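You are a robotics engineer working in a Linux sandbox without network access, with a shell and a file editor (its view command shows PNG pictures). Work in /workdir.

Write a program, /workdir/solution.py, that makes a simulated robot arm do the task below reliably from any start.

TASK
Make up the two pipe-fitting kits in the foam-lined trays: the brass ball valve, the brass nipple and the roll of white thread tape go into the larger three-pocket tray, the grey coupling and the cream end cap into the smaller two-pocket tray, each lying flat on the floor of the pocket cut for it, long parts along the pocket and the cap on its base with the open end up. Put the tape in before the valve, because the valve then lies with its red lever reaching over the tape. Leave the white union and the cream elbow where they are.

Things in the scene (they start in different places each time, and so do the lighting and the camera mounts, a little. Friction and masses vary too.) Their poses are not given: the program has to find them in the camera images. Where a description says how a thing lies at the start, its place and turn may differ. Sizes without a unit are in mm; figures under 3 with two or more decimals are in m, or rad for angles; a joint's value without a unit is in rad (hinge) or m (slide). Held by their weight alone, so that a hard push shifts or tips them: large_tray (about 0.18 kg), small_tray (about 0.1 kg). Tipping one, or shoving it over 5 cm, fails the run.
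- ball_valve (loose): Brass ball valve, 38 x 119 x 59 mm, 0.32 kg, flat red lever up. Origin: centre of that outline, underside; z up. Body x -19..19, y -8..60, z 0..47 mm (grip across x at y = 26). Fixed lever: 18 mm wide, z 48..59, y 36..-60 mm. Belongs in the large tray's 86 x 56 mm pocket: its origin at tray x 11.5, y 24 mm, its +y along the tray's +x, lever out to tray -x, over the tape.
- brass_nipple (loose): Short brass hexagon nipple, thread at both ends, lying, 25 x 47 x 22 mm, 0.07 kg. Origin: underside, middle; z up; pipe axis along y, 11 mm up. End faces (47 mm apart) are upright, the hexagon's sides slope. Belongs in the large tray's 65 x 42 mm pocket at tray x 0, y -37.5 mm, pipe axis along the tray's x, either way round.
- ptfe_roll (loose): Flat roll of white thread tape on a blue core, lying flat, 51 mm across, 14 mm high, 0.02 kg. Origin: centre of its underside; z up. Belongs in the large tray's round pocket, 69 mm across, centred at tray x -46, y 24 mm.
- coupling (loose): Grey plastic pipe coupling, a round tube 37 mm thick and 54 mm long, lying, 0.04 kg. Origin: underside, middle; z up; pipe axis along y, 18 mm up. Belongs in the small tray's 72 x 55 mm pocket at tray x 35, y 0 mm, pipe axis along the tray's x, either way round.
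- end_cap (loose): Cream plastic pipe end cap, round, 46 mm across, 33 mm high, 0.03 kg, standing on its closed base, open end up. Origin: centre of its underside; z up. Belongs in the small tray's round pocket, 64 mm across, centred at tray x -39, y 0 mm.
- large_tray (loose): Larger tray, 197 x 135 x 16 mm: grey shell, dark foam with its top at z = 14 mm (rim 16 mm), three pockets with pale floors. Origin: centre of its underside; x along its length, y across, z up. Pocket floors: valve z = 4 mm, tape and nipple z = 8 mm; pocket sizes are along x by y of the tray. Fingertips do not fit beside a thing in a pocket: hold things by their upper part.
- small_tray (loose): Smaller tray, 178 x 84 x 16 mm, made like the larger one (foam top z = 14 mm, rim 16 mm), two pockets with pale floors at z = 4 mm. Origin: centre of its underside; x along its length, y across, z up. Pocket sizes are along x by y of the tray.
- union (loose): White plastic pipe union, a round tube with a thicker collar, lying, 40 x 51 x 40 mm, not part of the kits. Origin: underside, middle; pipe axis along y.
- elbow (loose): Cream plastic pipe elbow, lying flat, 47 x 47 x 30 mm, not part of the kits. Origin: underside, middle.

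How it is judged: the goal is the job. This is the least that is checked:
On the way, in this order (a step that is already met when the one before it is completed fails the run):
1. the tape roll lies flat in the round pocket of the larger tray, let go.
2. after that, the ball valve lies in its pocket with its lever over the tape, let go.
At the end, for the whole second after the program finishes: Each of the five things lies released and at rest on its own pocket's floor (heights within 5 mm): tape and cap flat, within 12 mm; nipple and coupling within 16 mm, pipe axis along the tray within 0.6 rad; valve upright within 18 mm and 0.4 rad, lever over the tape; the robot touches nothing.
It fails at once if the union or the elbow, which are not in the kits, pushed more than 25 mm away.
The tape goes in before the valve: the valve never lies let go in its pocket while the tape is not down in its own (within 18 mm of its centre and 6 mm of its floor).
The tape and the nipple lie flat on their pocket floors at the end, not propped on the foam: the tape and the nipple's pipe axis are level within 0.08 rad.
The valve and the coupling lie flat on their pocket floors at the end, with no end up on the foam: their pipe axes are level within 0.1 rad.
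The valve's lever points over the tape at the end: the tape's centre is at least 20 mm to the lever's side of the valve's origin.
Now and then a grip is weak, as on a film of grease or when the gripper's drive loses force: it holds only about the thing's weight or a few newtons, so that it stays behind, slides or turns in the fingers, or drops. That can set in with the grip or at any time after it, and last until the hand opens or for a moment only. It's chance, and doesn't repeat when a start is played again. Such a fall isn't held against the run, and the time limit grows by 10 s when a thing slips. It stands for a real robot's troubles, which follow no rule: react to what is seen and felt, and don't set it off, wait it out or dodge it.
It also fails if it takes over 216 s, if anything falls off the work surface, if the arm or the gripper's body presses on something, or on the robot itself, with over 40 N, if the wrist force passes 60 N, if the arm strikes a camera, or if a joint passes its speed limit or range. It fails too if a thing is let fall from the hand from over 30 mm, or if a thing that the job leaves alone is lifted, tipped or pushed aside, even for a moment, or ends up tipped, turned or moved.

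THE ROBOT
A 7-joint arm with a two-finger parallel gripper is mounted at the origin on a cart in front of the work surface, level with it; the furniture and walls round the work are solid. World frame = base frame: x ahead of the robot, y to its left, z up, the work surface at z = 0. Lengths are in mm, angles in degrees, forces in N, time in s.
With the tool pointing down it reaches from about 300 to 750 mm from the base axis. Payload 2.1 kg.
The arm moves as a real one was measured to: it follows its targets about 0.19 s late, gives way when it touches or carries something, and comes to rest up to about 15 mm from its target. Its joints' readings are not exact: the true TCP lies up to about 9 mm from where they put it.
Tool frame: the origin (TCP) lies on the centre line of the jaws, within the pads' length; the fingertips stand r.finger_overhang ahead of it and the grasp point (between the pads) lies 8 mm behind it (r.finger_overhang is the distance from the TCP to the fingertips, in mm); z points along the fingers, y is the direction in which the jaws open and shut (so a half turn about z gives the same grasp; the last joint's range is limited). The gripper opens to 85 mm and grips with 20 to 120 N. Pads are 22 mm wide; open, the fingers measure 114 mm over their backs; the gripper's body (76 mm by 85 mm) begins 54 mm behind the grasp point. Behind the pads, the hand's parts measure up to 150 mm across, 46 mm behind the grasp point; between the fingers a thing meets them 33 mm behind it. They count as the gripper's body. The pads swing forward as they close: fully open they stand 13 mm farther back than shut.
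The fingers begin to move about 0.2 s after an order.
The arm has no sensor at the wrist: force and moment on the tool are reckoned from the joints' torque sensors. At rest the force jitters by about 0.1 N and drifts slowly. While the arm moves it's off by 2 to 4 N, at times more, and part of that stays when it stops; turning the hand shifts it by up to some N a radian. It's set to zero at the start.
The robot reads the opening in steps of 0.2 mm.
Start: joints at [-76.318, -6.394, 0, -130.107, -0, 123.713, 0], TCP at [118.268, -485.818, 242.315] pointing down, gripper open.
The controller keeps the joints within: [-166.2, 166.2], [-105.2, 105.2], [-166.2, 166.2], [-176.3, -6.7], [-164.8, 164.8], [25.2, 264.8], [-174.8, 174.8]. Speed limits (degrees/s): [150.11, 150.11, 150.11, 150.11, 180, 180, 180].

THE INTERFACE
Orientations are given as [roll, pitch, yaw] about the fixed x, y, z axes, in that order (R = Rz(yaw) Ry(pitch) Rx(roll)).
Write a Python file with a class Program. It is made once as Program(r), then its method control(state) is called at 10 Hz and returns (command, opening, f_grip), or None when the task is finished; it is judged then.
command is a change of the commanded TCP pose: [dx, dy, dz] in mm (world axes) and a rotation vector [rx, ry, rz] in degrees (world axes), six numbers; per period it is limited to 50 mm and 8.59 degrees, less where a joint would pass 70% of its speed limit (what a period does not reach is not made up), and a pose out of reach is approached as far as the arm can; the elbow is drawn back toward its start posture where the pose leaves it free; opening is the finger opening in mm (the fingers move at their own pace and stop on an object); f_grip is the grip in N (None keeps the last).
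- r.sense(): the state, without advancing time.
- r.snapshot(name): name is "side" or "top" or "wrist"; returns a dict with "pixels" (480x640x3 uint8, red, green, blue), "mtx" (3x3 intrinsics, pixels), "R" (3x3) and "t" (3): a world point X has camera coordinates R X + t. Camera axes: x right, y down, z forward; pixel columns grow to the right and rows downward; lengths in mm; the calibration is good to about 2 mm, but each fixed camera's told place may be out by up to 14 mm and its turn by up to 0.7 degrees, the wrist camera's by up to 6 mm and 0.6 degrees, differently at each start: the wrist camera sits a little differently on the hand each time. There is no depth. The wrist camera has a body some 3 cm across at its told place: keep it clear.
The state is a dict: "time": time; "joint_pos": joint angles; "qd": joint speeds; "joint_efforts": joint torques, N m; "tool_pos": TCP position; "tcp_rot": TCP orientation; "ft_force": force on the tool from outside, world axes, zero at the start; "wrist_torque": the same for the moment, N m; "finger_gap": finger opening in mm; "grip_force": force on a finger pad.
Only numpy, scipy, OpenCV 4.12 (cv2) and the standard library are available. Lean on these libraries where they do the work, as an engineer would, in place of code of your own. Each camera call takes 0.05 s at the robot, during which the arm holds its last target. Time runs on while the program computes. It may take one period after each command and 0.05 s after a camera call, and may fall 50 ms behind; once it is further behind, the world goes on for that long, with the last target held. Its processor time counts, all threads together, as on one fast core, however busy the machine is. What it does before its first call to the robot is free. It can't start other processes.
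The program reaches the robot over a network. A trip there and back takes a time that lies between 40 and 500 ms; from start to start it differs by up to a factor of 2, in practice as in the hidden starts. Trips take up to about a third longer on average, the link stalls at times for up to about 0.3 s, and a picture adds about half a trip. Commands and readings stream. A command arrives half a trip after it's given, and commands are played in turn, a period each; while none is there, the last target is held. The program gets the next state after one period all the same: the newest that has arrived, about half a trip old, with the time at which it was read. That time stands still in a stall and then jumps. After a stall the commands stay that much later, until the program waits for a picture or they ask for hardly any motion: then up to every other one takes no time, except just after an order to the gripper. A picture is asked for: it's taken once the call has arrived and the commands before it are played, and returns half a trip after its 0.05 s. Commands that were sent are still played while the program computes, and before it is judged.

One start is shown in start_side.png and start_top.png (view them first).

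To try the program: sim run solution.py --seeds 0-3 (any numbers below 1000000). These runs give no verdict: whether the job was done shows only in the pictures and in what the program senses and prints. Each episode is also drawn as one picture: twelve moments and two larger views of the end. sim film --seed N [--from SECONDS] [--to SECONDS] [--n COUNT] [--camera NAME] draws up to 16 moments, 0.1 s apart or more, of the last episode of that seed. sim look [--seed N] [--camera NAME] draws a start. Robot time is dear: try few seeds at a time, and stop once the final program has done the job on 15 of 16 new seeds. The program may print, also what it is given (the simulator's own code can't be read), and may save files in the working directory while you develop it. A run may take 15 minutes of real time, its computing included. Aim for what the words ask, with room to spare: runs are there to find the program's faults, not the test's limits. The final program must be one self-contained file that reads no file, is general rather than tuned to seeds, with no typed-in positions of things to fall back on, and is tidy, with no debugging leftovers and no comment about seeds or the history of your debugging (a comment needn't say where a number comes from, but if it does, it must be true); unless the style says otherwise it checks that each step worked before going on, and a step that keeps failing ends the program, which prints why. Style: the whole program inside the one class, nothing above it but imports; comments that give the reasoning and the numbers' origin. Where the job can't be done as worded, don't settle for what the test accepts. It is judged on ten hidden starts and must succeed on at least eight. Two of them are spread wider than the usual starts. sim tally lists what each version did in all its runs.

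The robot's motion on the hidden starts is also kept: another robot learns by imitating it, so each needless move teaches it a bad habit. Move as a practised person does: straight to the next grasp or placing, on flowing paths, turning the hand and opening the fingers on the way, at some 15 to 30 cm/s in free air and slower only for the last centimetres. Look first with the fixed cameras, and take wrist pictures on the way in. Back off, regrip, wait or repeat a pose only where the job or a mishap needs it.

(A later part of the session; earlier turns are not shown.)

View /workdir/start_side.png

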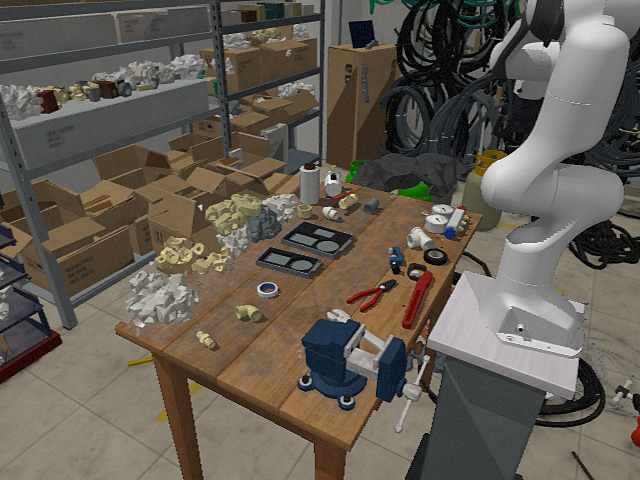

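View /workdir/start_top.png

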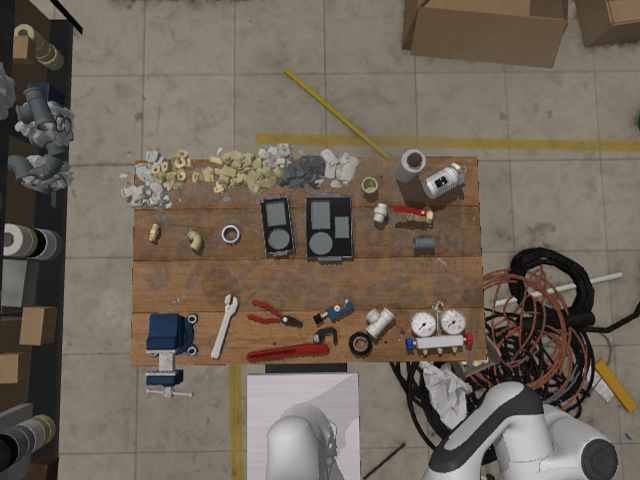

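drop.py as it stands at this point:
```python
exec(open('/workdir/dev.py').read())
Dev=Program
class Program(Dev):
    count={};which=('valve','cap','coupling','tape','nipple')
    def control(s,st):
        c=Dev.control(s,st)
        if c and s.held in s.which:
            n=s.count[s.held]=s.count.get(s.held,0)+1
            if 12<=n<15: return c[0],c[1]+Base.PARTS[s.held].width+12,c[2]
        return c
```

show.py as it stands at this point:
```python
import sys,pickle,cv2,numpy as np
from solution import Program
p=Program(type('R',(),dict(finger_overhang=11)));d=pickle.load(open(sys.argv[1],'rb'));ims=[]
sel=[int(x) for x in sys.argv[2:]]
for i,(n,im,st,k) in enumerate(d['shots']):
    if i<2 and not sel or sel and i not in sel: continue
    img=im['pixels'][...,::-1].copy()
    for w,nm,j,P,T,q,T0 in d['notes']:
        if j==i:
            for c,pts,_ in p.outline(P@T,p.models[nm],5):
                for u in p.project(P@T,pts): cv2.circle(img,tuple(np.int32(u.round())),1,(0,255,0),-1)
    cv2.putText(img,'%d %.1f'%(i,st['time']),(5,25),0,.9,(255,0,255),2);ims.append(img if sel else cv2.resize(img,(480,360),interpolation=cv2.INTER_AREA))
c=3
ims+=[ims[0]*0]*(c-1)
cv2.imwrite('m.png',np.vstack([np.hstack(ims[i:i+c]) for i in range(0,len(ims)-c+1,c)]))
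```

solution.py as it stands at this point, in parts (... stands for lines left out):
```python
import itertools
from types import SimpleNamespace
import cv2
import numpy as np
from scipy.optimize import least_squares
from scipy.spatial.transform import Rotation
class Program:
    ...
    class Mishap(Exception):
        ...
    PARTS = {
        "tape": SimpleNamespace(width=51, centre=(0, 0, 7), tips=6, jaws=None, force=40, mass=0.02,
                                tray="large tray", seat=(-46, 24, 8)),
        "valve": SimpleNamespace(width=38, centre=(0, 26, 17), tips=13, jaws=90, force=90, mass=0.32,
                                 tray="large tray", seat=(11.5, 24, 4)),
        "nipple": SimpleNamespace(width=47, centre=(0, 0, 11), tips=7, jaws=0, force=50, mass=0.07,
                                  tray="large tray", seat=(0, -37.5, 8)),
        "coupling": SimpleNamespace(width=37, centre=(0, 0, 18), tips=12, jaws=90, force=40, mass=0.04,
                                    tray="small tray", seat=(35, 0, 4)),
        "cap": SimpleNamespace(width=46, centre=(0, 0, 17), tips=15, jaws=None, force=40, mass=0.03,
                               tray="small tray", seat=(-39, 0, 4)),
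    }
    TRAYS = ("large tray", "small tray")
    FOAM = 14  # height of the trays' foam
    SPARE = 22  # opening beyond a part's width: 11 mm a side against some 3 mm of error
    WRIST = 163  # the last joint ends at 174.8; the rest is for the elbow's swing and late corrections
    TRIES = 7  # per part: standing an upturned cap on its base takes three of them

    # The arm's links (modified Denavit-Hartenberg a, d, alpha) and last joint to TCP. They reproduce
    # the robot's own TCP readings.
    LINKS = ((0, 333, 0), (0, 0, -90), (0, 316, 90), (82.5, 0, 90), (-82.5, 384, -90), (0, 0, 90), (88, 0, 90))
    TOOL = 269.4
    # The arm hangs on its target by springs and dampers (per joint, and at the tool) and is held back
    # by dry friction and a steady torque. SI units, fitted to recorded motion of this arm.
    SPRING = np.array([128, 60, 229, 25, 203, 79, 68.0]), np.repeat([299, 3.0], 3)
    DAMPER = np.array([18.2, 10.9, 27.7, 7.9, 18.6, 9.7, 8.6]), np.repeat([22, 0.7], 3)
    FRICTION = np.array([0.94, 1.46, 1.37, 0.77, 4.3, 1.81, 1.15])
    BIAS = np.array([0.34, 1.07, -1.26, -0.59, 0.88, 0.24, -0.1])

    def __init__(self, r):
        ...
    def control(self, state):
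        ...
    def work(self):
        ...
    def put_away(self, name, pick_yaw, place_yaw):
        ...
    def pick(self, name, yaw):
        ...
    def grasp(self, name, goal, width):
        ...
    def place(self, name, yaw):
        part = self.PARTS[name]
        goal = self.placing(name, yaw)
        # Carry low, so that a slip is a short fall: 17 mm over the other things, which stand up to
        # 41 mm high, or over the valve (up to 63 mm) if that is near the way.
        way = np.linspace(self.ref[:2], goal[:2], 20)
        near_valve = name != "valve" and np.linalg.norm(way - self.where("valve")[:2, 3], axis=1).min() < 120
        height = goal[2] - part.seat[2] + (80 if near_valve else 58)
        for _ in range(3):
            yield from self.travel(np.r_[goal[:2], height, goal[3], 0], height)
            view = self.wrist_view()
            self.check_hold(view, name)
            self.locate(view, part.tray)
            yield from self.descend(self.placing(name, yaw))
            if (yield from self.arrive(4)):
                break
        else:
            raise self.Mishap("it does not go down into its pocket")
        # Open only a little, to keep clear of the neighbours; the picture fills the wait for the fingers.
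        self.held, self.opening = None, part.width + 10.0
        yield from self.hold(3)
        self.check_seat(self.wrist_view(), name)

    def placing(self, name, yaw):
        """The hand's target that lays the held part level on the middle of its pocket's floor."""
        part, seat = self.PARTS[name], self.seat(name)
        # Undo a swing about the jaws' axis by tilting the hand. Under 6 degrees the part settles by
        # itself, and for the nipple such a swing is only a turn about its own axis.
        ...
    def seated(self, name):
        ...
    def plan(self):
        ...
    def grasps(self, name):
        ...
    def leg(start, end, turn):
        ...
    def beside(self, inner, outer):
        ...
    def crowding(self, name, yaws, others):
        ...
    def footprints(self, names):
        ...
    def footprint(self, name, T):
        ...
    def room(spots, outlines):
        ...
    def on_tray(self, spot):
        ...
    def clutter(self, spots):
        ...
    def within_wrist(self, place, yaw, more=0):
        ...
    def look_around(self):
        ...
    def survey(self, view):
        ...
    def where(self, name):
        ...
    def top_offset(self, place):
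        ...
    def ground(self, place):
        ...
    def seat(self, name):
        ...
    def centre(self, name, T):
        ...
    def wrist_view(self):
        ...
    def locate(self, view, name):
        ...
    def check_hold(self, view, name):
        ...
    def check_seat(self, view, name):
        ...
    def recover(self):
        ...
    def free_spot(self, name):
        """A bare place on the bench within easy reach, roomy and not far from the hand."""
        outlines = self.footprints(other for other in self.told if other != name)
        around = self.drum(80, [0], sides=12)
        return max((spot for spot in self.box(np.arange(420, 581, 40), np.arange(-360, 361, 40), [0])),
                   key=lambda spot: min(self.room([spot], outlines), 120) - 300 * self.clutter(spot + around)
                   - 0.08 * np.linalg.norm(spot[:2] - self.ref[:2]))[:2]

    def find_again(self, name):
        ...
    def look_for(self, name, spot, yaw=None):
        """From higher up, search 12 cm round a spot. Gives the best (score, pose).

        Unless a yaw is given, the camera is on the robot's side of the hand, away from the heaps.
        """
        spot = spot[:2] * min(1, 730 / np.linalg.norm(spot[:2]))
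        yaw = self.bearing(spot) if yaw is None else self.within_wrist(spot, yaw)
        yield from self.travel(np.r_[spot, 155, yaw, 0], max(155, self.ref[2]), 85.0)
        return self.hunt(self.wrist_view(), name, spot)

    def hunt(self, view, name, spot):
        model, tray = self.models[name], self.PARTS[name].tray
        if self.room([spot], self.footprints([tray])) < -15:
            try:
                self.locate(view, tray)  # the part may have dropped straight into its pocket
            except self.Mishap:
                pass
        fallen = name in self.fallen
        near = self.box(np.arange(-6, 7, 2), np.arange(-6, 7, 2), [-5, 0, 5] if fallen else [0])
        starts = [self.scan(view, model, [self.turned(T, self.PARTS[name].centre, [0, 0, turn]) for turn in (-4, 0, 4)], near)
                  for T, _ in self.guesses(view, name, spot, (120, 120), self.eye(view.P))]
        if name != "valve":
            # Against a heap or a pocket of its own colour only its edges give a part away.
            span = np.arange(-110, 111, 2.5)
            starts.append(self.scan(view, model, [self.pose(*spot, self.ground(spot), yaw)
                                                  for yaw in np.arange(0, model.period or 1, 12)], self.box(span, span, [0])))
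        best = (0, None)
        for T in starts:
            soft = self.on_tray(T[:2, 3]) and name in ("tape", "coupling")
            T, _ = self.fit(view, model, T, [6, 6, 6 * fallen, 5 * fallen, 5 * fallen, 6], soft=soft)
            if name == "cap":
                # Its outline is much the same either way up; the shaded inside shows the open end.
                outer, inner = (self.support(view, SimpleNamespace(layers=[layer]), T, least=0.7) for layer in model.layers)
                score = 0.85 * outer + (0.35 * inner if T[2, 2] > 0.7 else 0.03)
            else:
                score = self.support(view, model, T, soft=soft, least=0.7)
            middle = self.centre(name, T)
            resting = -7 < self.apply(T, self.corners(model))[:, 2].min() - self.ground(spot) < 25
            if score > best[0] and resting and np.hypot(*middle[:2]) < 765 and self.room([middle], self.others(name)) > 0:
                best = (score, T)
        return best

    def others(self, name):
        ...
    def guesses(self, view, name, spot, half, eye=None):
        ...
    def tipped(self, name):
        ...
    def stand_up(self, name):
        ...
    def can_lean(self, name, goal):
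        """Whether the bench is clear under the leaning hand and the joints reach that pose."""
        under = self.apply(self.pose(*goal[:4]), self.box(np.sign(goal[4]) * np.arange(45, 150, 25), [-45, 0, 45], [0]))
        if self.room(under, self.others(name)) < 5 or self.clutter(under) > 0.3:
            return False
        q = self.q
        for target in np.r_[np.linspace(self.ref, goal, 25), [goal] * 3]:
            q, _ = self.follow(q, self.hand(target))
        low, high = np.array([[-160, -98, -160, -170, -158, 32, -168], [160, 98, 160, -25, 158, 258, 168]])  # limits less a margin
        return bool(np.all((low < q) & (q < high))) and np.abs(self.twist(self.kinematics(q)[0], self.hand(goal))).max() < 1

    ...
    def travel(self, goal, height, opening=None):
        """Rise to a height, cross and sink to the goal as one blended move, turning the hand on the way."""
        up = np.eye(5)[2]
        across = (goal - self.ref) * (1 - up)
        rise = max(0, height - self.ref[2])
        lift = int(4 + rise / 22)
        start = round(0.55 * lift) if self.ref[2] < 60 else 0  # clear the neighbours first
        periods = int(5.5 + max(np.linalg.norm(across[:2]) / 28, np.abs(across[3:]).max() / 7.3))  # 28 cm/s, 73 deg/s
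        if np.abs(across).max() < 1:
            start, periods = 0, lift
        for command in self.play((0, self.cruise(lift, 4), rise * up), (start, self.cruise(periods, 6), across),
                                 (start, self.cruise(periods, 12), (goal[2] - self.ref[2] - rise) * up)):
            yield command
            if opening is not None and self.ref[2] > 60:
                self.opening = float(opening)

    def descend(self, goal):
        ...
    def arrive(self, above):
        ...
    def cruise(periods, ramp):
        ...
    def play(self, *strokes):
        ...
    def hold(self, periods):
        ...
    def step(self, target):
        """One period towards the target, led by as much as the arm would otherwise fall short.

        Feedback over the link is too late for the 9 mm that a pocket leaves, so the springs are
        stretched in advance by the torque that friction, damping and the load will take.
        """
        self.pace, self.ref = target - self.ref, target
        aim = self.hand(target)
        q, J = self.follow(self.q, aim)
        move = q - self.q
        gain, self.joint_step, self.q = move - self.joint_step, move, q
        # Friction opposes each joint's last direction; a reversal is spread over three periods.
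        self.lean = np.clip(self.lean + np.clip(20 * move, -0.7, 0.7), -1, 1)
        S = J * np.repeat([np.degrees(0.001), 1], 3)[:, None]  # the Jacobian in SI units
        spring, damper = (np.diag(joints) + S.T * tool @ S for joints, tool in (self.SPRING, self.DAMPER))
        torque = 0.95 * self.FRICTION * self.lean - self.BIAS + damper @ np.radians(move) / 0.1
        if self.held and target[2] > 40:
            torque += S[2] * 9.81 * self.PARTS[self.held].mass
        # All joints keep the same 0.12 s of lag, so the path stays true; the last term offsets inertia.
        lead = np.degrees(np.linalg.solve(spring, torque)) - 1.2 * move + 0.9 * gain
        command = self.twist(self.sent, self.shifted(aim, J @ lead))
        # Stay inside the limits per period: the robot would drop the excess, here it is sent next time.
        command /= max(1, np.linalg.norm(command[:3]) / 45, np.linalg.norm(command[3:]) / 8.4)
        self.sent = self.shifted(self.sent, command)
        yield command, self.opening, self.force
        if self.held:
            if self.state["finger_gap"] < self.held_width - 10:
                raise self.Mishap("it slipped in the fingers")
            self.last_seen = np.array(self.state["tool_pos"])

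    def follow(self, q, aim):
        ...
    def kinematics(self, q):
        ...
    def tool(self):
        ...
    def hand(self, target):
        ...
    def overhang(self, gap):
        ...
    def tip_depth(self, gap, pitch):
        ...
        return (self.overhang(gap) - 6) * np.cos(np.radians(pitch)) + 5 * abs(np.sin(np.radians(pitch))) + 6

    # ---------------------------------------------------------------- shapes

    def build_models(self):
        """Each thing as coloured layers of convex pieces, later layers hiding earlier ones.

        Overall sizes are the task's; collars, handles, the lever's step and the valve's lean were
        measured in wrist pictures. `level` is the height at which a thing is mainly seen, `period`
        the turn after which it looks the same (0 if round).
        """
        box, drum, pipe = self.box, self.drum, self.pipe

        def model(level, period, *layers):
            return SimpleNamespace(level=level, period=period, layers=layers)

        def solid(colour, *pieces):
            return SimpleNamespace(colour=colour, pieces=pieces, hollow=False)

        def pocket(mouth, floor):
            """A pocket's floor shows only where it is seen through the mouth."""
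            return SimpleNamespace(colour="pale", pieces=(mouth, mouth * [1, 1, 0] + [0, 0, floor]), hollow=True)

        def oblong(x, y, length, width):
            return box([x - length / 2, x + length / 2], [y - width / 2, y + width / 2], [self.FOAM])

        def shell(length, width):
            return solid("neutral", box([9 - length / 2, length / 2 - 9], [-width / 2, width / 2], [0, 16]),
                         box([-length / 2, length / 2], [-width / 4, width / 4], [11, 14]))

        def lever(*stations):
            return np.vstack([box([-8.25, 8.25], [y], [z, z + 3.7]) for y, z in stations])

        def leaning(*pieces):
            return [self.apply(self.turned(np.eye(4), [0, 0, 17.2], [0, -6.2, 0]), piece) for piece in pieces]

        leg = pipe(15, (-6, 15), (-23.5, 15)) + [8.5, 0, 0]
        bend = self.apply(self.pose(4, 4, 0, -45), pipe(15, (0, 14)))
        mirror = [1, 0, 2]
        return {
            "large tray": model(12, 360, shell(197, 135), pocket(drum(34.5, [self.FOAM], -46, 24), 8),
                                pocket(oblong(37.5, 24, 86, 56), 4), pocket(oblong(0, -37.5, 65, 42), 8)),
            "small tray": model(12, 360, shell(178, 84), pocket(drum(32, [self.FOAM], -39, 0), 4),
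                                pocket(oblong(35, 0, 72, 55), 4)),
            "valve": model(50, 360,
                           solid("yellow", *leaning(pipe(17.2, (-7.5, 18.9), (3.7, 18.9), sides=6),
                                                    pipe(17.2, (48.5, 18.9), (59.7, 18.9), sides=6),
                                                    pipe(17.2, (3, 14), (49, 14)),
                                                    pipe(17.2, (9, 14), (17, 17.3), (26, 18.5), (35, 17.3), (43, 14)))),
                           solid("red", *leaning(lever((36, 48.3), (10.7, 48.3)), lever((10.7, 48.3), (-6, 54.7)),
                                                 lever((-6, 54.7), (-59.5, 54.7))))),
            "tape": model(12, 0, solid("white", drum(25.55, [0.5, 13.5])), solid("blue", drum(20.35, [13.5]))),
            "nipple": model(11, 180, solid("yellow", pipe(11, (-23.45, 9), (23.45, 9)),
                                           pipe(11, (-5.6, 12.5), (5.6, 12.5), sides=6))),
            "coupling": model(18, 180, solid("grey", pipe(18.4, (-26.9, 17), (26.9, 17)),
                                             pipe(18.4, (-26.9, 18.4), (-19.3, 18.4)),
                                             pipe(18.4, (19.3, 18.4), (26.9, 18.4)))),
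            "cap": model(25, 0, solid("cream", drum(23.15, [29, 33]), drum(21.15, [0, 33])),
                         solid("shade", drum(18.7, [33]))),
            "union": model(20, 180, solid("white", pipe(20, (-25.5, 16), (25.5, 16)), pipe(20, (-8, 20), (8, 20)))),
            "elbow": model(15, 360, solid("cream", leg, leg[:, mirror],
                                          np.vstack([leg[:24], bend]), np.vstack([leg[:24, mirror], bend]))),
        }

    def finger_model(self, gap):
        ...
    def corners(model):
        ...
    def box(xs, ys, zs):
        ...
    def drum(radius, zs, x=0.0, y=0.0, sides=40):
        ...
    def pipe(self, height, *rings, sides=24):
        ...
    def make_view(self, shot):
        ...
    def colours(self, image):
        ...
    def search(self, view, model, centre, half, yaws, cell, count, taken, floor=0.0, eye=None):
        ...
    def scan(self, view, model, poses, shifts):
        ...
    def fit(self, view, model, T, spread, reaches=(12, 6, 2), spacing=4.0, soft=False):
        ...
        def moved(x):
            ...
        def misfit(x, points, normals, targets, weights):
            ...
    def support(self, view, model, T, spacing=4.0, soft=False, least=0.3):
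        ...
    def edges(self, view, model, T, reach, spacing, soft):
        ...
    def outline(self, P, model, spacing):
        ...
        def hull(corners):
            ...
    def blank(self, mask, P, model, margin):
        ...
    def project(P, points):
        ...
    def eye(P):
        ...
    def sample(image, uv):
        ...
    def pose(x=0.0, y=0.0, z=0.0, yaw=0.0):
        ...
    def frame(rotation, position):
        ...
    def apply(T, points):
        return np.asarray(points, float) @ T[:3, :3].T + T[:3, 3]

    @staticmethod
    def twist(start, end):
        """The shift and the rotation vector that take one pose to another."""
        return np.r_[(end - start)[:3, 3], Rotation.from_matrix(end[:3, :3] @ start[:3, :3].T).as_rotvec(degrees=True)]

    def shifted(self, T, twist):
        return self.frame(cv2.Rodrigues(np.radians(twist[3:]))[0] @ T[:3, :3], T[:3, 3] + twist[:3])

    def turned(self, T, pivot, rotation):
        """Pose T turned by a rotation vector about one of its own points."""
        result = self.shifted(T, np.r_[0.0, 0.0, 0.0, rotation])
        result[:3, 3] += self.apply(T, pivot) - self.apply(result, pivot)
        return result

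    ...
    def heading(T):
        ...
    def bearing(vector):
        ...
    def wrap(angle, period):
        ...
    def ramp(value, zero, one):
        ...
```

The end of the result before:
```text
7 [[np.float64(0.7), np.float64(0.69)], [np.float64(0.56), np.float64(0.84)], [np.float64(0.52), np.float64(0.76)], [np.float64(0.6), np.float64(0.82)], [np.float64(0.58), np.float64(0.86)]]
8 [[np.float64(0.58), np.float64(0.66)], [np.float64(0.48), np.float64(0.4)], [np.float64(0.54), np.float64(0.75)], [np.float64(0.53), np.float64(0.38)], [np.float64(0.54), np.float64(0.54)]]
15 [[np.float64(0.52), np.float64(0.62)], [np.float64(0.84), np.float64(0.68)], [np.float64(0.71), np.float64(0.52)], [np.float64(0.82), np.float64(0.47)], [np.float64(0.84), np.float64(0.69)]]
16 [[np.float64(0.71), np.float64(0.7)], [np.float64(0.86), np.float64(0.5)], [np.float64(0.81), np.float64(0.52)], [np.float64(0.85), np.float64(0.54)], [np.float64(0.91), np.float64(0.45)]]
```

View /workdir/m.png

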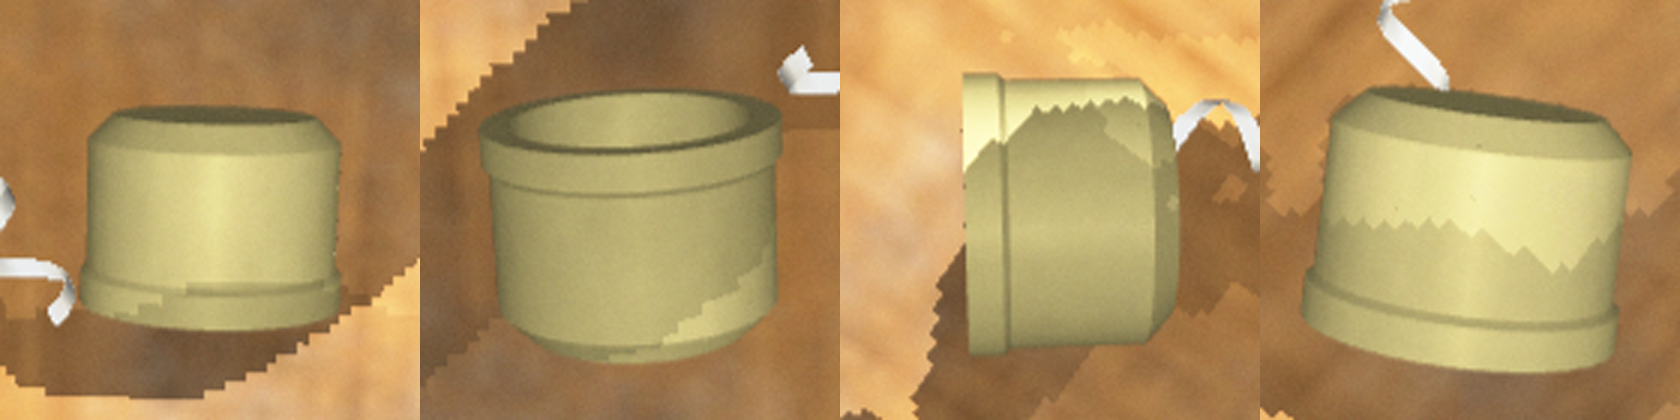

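```bash
cd /workdir && cat > t_cap2.py <<'E'
import pickle,cv2,numpy as np,glob,os
from types import SimpleNamespace as N
from solution import Program
np.set_printoptions(precision=2,suppress=True,linewidth=220)
p=Program(type('R',(),dict(finger_overhang=11)))
def mk(r1,z1,r2,rb,zb):
    return N(layers=[N(colour='cream',hollow=False,pieces=(p.drum(r1,[z1,33]),np.vstack([p.drum(rb,[0]),p.drum(r2,[zb,33])]))),p.models['cap'].layers[1]],level=25,period=0)
ms=[p.models['cap'],mk(23.15,27,22,18,4),mk(23.15,27,22.2,18,4.5),mk(23.15,27,22,17.5,4.5),mk(23.15,27,21.8,18,4)]
for f in sorted(glob.glob('d/run*.pkl'),key=os.path.getmtime)[-9:]:
  d=pickle.load(open(f,'rb'))
  for w,n,j,P,T,q,T0 in d['notes']:
    if n=='cap' and w in('find',):
        v=p.make_view(d['shots'][j][1]);v.P=P
        r=[p.fit(v,m,T,[5,5,6,0,0,0] if T[2,2]>.99 else [5,5,6,5,5,5]) for m in ms]
        print(f,j,'%.1f'%T[2,2],np.array([x[1] for x in r]),np.array([x[0][2,3] for x in r]),'%.1f'%np.median([h[1] for h in d['heights']]))
E
python3 t_cap2.py
```

```text
d/run2209899.pkl 8 1.0 [0.79 0.81 0.8  0.81 0.81] [-1.84 -2.3  -2.63 -2.06 -1.74] -2.2
d/run2210106.pkl 8 1.0 [0.12 0.12 0.12 0.12 0.12] [-24.74 -24.74 -24.74 -24.74 -24.74] -1.6
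d/run2210106.pkl 13 1.0 [0.41 0.4  0.39 0.4  0.41] [-2.2  -2.02 -2.3  -1.94 -1.91] -1.6
d/run2210285.pkl 10 1.0 [0.76 0.79 0.79 0.79 0.78] [-0.85 -1.3  -1.7  -1.05 -0.84] -1.6
d/run2210804.pkl 2 1.0 [0.17 0.16 0.17 0.15 0.17] [ 0.15 -0.66  0.44 -0.98  0.07] -1.5
d/run2210804.pkl 5 1.0 [0.44 0.44 0.43 0.44 0.44] [-2.17 -1.99 -2.15 -1.85 -2.05] -1.5
d/run2213084.pkl 2 1.0 [0.73 0.74 0.73 0.74 0.75] [-1.89 -2.11 -2.55 -1.95 -1.86] -1.8
d/run2213084.pkl 4 -0.9 [0.83 0.79 0.8  0.81 0.82] [48.27 43.88 43.32 44.97 46.14] -1.8
d/run2213084.pkl 6 -1.0 [0.95 0.94 0.96 0.94 0.94] [35.65 31.49 30.05 31.98 33.41] -1.8
d/run2213084.pkl 8 0.1 [0.58 0.53 0.45 0.51 0.53] [27.93 23.4  25.79 23.95 25.36] -1.8
d/run2213084.pkl 10 -1.0 [0.95 0.96 0.95 0.95 0.95] [35.72 30.91 30.15 32.12 32.9 ] -1.8
d/run2213084.pkl 14 1.0 [0.87 0.86 0.86 0.86 0.87] [-1.69 -1.81 -1.89 -1.79 -1.81] -1.8
d/run2213084.pkl 16 0.1 [0.71 0.93 0.9  0.95 0.93] [24.87 18.23 18.82 18.7  19.08] -1.8
d/run2213245.pkl 2 1.0 [0.8  0.81 0.8  0.81 0.81] [-1.25 -1.66 -1.85 -1.48 -1.12] -1.3
d/run2213245.pkl 5 1.0 [0.83 0.83 0.83 0.84 0.84] [-1.19 -1.58 -1.8  -1.39 -1.12] -1.3
```

```bash
cd /workdir && cp solution.py sol_v2.py && cat > e.py <<'E'
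exec(open('ed.py').read())
sub('''solid("cream", drum(23.15, [29, 33]), drum(21.15, [0, 33])),''','''solid("cream", drum(23.15, [27, 33]), np.vstack([drum(17.5, [0]), drum(22, [4.5, 33])])),''')
sub('''collars, handles, the lever's step and the valve's lean were
        measured in wrist pictures. `level` is the height at which a thing is mainly seen, `period`
        the turn after which it looks the same (0 if round).''','''collars, chamfers, handles, the lever's step and the valve's
        lean were measured in wrist pictures. `level` is the height at which a thing is mainly seen,
        `period` the turn after which it looks the same (0 if round).''')
sub('''        best = (0, None)
        for T in starts:
''','''        if name == "cap":
            # On its side, only the collar and the chamfer tell its ends apart: try both.
            starts += [self.turned(T, self.PARTS[name].centre, [0, 0, 180]) for T in starts if abs(T[2, 2]) < 0.7]
        best = (0, None)
        for T in starts:
''')
sub('''        return self.hunt(self.wrist_view(), name, spot)
''','''        yield from self.hold(3)
        view = self.wrist_view()
        off = self.twist(self.hand(self.ref), view.tool)
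        if np.linalg.norm(off[:3]) > 10:
            # So far off in free air, the controller must have cut a command short, which it does not make up.
            self.sent = self.shifted(self.sent, off)
        return self.hunt(view, name, spot)
''')
sub('''        command /= max(1, np.linalg.norm(command[:3]) / 45, np.linalg.norm(command[3:]) / 8.4)
''','''        command /= max(1, np.linalg.norm(command[:3]) / 45, np.linalg.norm(command[3:]) / 8.4,
                       np.max(np.abs(np.linalg.pinv(J) @ command) / self.JOINT_STEP))
''')
sub('''    TOOL = 269.4
''','''    TOOL = 269.4
    JOINT_STEP = 0.065 * np.array([150, 150, 150, 150, 180, 180, 180])  # per period; the controller allows 70 %
''')
sub('''        periods = int(5.5 + max(np.linalg.norm(across[:2]) / 28, np.abs(across[3:]).max() / 7.3))  # 28 cm/s, 73 deg/s
''','''        # 28 cm/s, turning at 73 deg/s; leaning swings the whole arm, so 45 deg/s.
        periods = int(5.5 + max(np.linalg.norm(across[:2]) / 28, abs(across[3]) / 7.3, abs(across[4]) / 4.5))
''')
sub('''        low, high = np.array([[-160, -98, -160, -170, -158, 32, -168], [160, 98, 160, -25, 158, 258, 168]])  # limits less a margin
''','''        # The limits less a margin. The elbow (4) and the wrist (5, 6) also stay clear of their stretched
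        # postures, in which the joints would have to whip round.
        low, high = np.array([[-160, -98, -160, -170, -80, 32, -168], [160, 98, 160, -55, 80, 165, 168]])
''')
sub('''        around = self.drum(80, [0], sides=12)
        return max((spot for spot in self.box(np.arange(420, 581, 40), np.arange(-360, 361, 40), [0])),''',
'''        around = np.vstack([self.drum(radius, [0], sides=12) for radius in (40, 80, 120)])
        return max((spot for spot in self.box(np.arange(420, 581, 40), np.arange(-320, 321, 40), [0])),''')
sub('''    TRIES = 7  # per part: standing an upturned cap on its base takes three of them''','''    TRIES = 8  # per part: standing an upturned cap on its base can take four of them''')
save()
E
python3 e.py; grep -n "def turned" -A8 solution.py; grep -n "def twist" -A8 solution.py; grep -n "def shifted" -A6 solution.py; grep -n joint_step solution.py
sed -i 's/joint_step/joint_move/g' solution.py
sim run drop.py --seeds 5 2>&1 | tail -70
```

```text
1124:    def turned(self, T, pivot, rotation):
1125-        """Pose T turned by a rotation vector about one of its own points."""
1126-        result = self.shifted(T, np.r_[0.0, 0.0, 0.0, rotation])
1127-        result[:3, 3] += self.apply(T, pivot) - self.apply(result, pivot)
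1128-        return result
1129-
1130-    @staticmethod
1131-    def heading(T):
1132-        return np.degrees(np.arctan2(T[1, 0], T[0, 0]))
1117:    def twist(start, end):
1118-        """The shift and the rotation vector that take one pose to another."""
1119-        return np.r_[(end - start)[:3, 3], Rotation.from_matrix(end[:3, :3] @ start[:3, :3].T).as_rotvec(degrees=True)]
1120-
1121-    def shifted(self, T, twist):
1122-        return self.frame(cv2.Rodrigues(np.radians(twist[3:]))[0] @ T[:3, :3], T[:3, 3] + twist[:3])
1123-
1124-    def turned(self, T, pivot, rotation):
1125-        """Pose T turned by a rotation vector about one of its own points."""
1121:    def shifted(self, T, twist):
1122-        return self.frame(cv2.Rodrigues(np.radians(twist[3:]))[0] @ T[:3, :3], T[:3, 3] + twist[:3])
1123-
1124-    def turned(self, T, pivot, rotation):
1125-        """Pose T turned by a rotation vector about one of its own points."""
1126-        result = self.shifted(T, np.r_[0.0, 0.0, 0.0, rotation])
1127-        result[:3, 3] += self.apply(T, pivot) - self.apply(result, pivot)
75:        self.lean, self.joint_step, self.pace = np.zeros(7), np.zeros(7), np.zeros(5)
728:        gain, self.joint_step, self.q = move - self.joint_step, move, q
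seed 5: ran (142.88 s, 5.48 s of it while the program computed)
  peaks (forces smoothed over 0.04 s; joint_speed as a share of its limit): {'wrist_N': 13.5, 'joint_speed': 0.58}
  printed:
    [('cap', -90, -49), ('coupling', -47, -14), ('tape', 15, 15), ('nipple', 32, 83), ('valve', 71, -7)] unsure set()
    3.8 #2 find cap [ 539.2 -385.2   -1.6] d [  2.3 -10.9  -1.6   0.    0.    0. ] q 0.75
    8.0 s, cap: it slipped in the fingers.
    10.3 #3 hunt cap [ 504.9 -227.2   47.5] d [-40.6 -81.5  47.5 177.6  18.5  -1.1] q 0.73
    11.9 #4 find cap [ 503.1 -226.5   46.3] d [-1.8  0.7 -1.2 -0.2 -1.7 -1.5] q 0.93
    23.1 #5 hunt cap [535.  166.6  17.1] d [-5.   6.6 17.1 87.1  1.4 44.7] q 0.83
    24.4 #6 find cap [534.5 167.   17.4] d [-0.5  0.4  0.4  1.2 -2.3  0.3] q 0.94
    35.0 #7 hunt cap [541.8 154.8  -1.4] d [ 1.8 -5.2 -1.4 -0.6 -0.2  2.8] q 1.07
    36.3 #8 find cap [541.3 155.3  -1.2] d [-0.5  0.5  0.2 -0.1 -0.1  0.9] q 0.86
    40.0 #9 hold cap [-2.8 -0.2 23.5] d [-1.7 -0.1  0.1  0.3 -0.1  0. ] q 0.83
    40.0 #9 find small tray [586.2  17.6  -1.7] d [ 2.2  5.  -0.4  0.   0.   0.9] q 0.78
    42.1 #10 seat cap [548.1  25.4   3.1] d [  0.   -0.8   0.9  -0.5   0.3 117.2] q 0.82
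    44.5 #11 find coupling [627.7 285.8  -1.6] d [ 1.1  3.7 -0.   0.   0.   1.2] q 0.96
    48.7 #12 hold coupling [ 0.9 -0.  21.3] d [0. 0. 0. 0. 0. 0.] q 0.34
    48.7 #12 find small tray [585.8  16.1  -2.1] d [-0.3 -1.6 -0.4  0.   0.  -0.3] q 0.92
    48.9 s, coupling: it slipped in the fingers.
    50.8 #13 hunt coupling [710.8   5.7  11.5] d [ 86.7 -69.3  11.5  37.4  -4.5 105.6] q 0.35
    55.7 #15 hunt coupling [644.2  63.3  -1.3] d [ 2.2 -1.  -1.3  0.9 -0.2 77.6] q 0.88
    57.2 #16 find coupling [644.2  66.8   0.4] d [ 0.   3.4  1.7  9.2 -3.3 -0.3] q 0.81
    60.5 #17 hold coupling [-2.3 -3.5 20.7] d [-2.8 -0.2 -0.5 -0.2  0.7  0. ] q 0.64
    60.5 #17 find small tray [558.7  36.1  -2.1] d [-27.2  20.    0.    0.    0.   -1. ] q 0.08
    62.7 #18 seat coupling [621.4  14.   -0.5] d [  1.5   5.8  -2.4  -4.9 -15.6 178.8] q 0.87
    65.4 #19 find tape [567.7 380.3  -2. ] d [ 0.8  1.3 -0.1  0.   0.   0. ] q 0.98
    69.4 s, tape: it slipped in the fingers.
    71.8 #20 hunt tape [534.1 162.9  -3. ] d [ 8.8 43.9 -3.  -0.1 -1.   5.8] q 0.96
    73.1 #21 find tape [534.  163.3  -2. ] d [-0.1  0.4  1.   0.1 -0.1 -0.2] q 0.96
    77.5 #22 hold tape [-1.1  0.1 13.4] d [-1.6  0.1 -0.3 -1.  -1.4 -0. ] q 0.81
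    77.5 #22 find large tray [ 516.7 -188.8   -1.7] d [ 0.1 -0.5  0.4  0.   0.   1. ] q 0.73
    79.6 #23 seat tape [ 473.9 -159.6    6.7] d [ 0.6  0.7  0.4 -0.7  0.7 99.7] q 0.80
    82.3 #24 find nipple [425.6 191.5  -1.8] d [-1.   0.7  0.1  0.   0.  -4.7] q 0.87
    86.5 s, nipple: it slipped in the fingers.
    88.8 #25 hunt nipple [438.1 -38.9  -6. ] d [-54.   54.4  -6.   -3.   -4.4  44.8] q 0.88
    90.7 #26 find nipple [441.5 -37.3  -4.6] d [ 3.4  1.5  1.4  0.9 -5.1 -0.8] q 0.78
    94.6 #27 hold nipple [ 0.7 -0.2 14.8] d [ 0.9 -1.6 -0.8  3.6  0.  -0. ] q 0.44
    94.6 #27 find large tray [ 515.2 -189.2   -1.6] d [-1.5 -0.4  0.1  0.   0.   0. ] q 0.69
    96.7 #28 seat nipple [ 512.8 -224.4    7.5] d [   1.3    2.1    1.1   -1.7    0.7 -178. ] q 0.64
    98.9 #29 find valve [ 452.7 -458.2   -1.7] d [-1.5 -2.8 -0.1  0.   0.   0.2] q 0.80
    103.4 #30 hold valve [-27.7   0.1  22.4] d [0. 0. 0. 0. 0. 0.] q 0.02
    103.4 #30 find large tray [ 519.3 -191.3   -1.6] d [ 4.1 -2.1 -0.1  0.   0.   1.1] q 0.74
    103.7 s, valve: it slipped in the fingers.
    105.8 #31 hunt valve [ 558.1 -240.8   32.5] d [ 32.3  24.5  32.5 -48.5 -91.9 -38.8] q 0.61
    109.1 #32 find valve [ 558.2 -239.9   34.7] d [ 0.1  0.9  2.3 -0.1 -1.2 -0.4] q 0.64
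    117.5 #33 hunt valve [489.1 211.   20.1] d [-10.9 -29.   20.1 -47.3 -93.2 -39.9] q 0.65
    119.2 #34 find valve [488.8 211.4  20.5] d [-0.3  0.5  0.3 -0.2  0.1  0. ] q 0.63
    130.4 #35 hunt valve [475.2 235.8  -1.2] d [-24.8  -4.2  -1.2  -0.5   1.7 -74.3] q 0.87
    133.6 #36 find valve [475.9 235.8  -2.1] d [ 0.7 -0.  -0.9 -0.2 -1.8 -0.2] q 0.85
    138.5 #37 hold valve [-27.9  -0.4  25.8] d [-2.  -0.3  3.1 -0.7 -1.4  1.9] q 0.74
    138.5 #37 find large tray [ 519.7 -191.3   -1.3] d [ 0.4 -0.   0.4  0.   0.   0. ] q 0.65
    140.6 #38 seat valve [ 531.9 -167.3    0.8] d [-1.1  1.  -1.9 -0.8  0.4  0.4] q 0.75
    Both kits are made up.
    d/run2218400.pkl
seed 5 drawn, picture: /workdir/pics/film_18_5.png
1 run
```

View /workdir/pics/film_18_5.png

```bash
cd /workdir && python3 show.py d/run2218400.pkl 12 13 15 16 17 18 31 33 35
```

View /workdir/m.png

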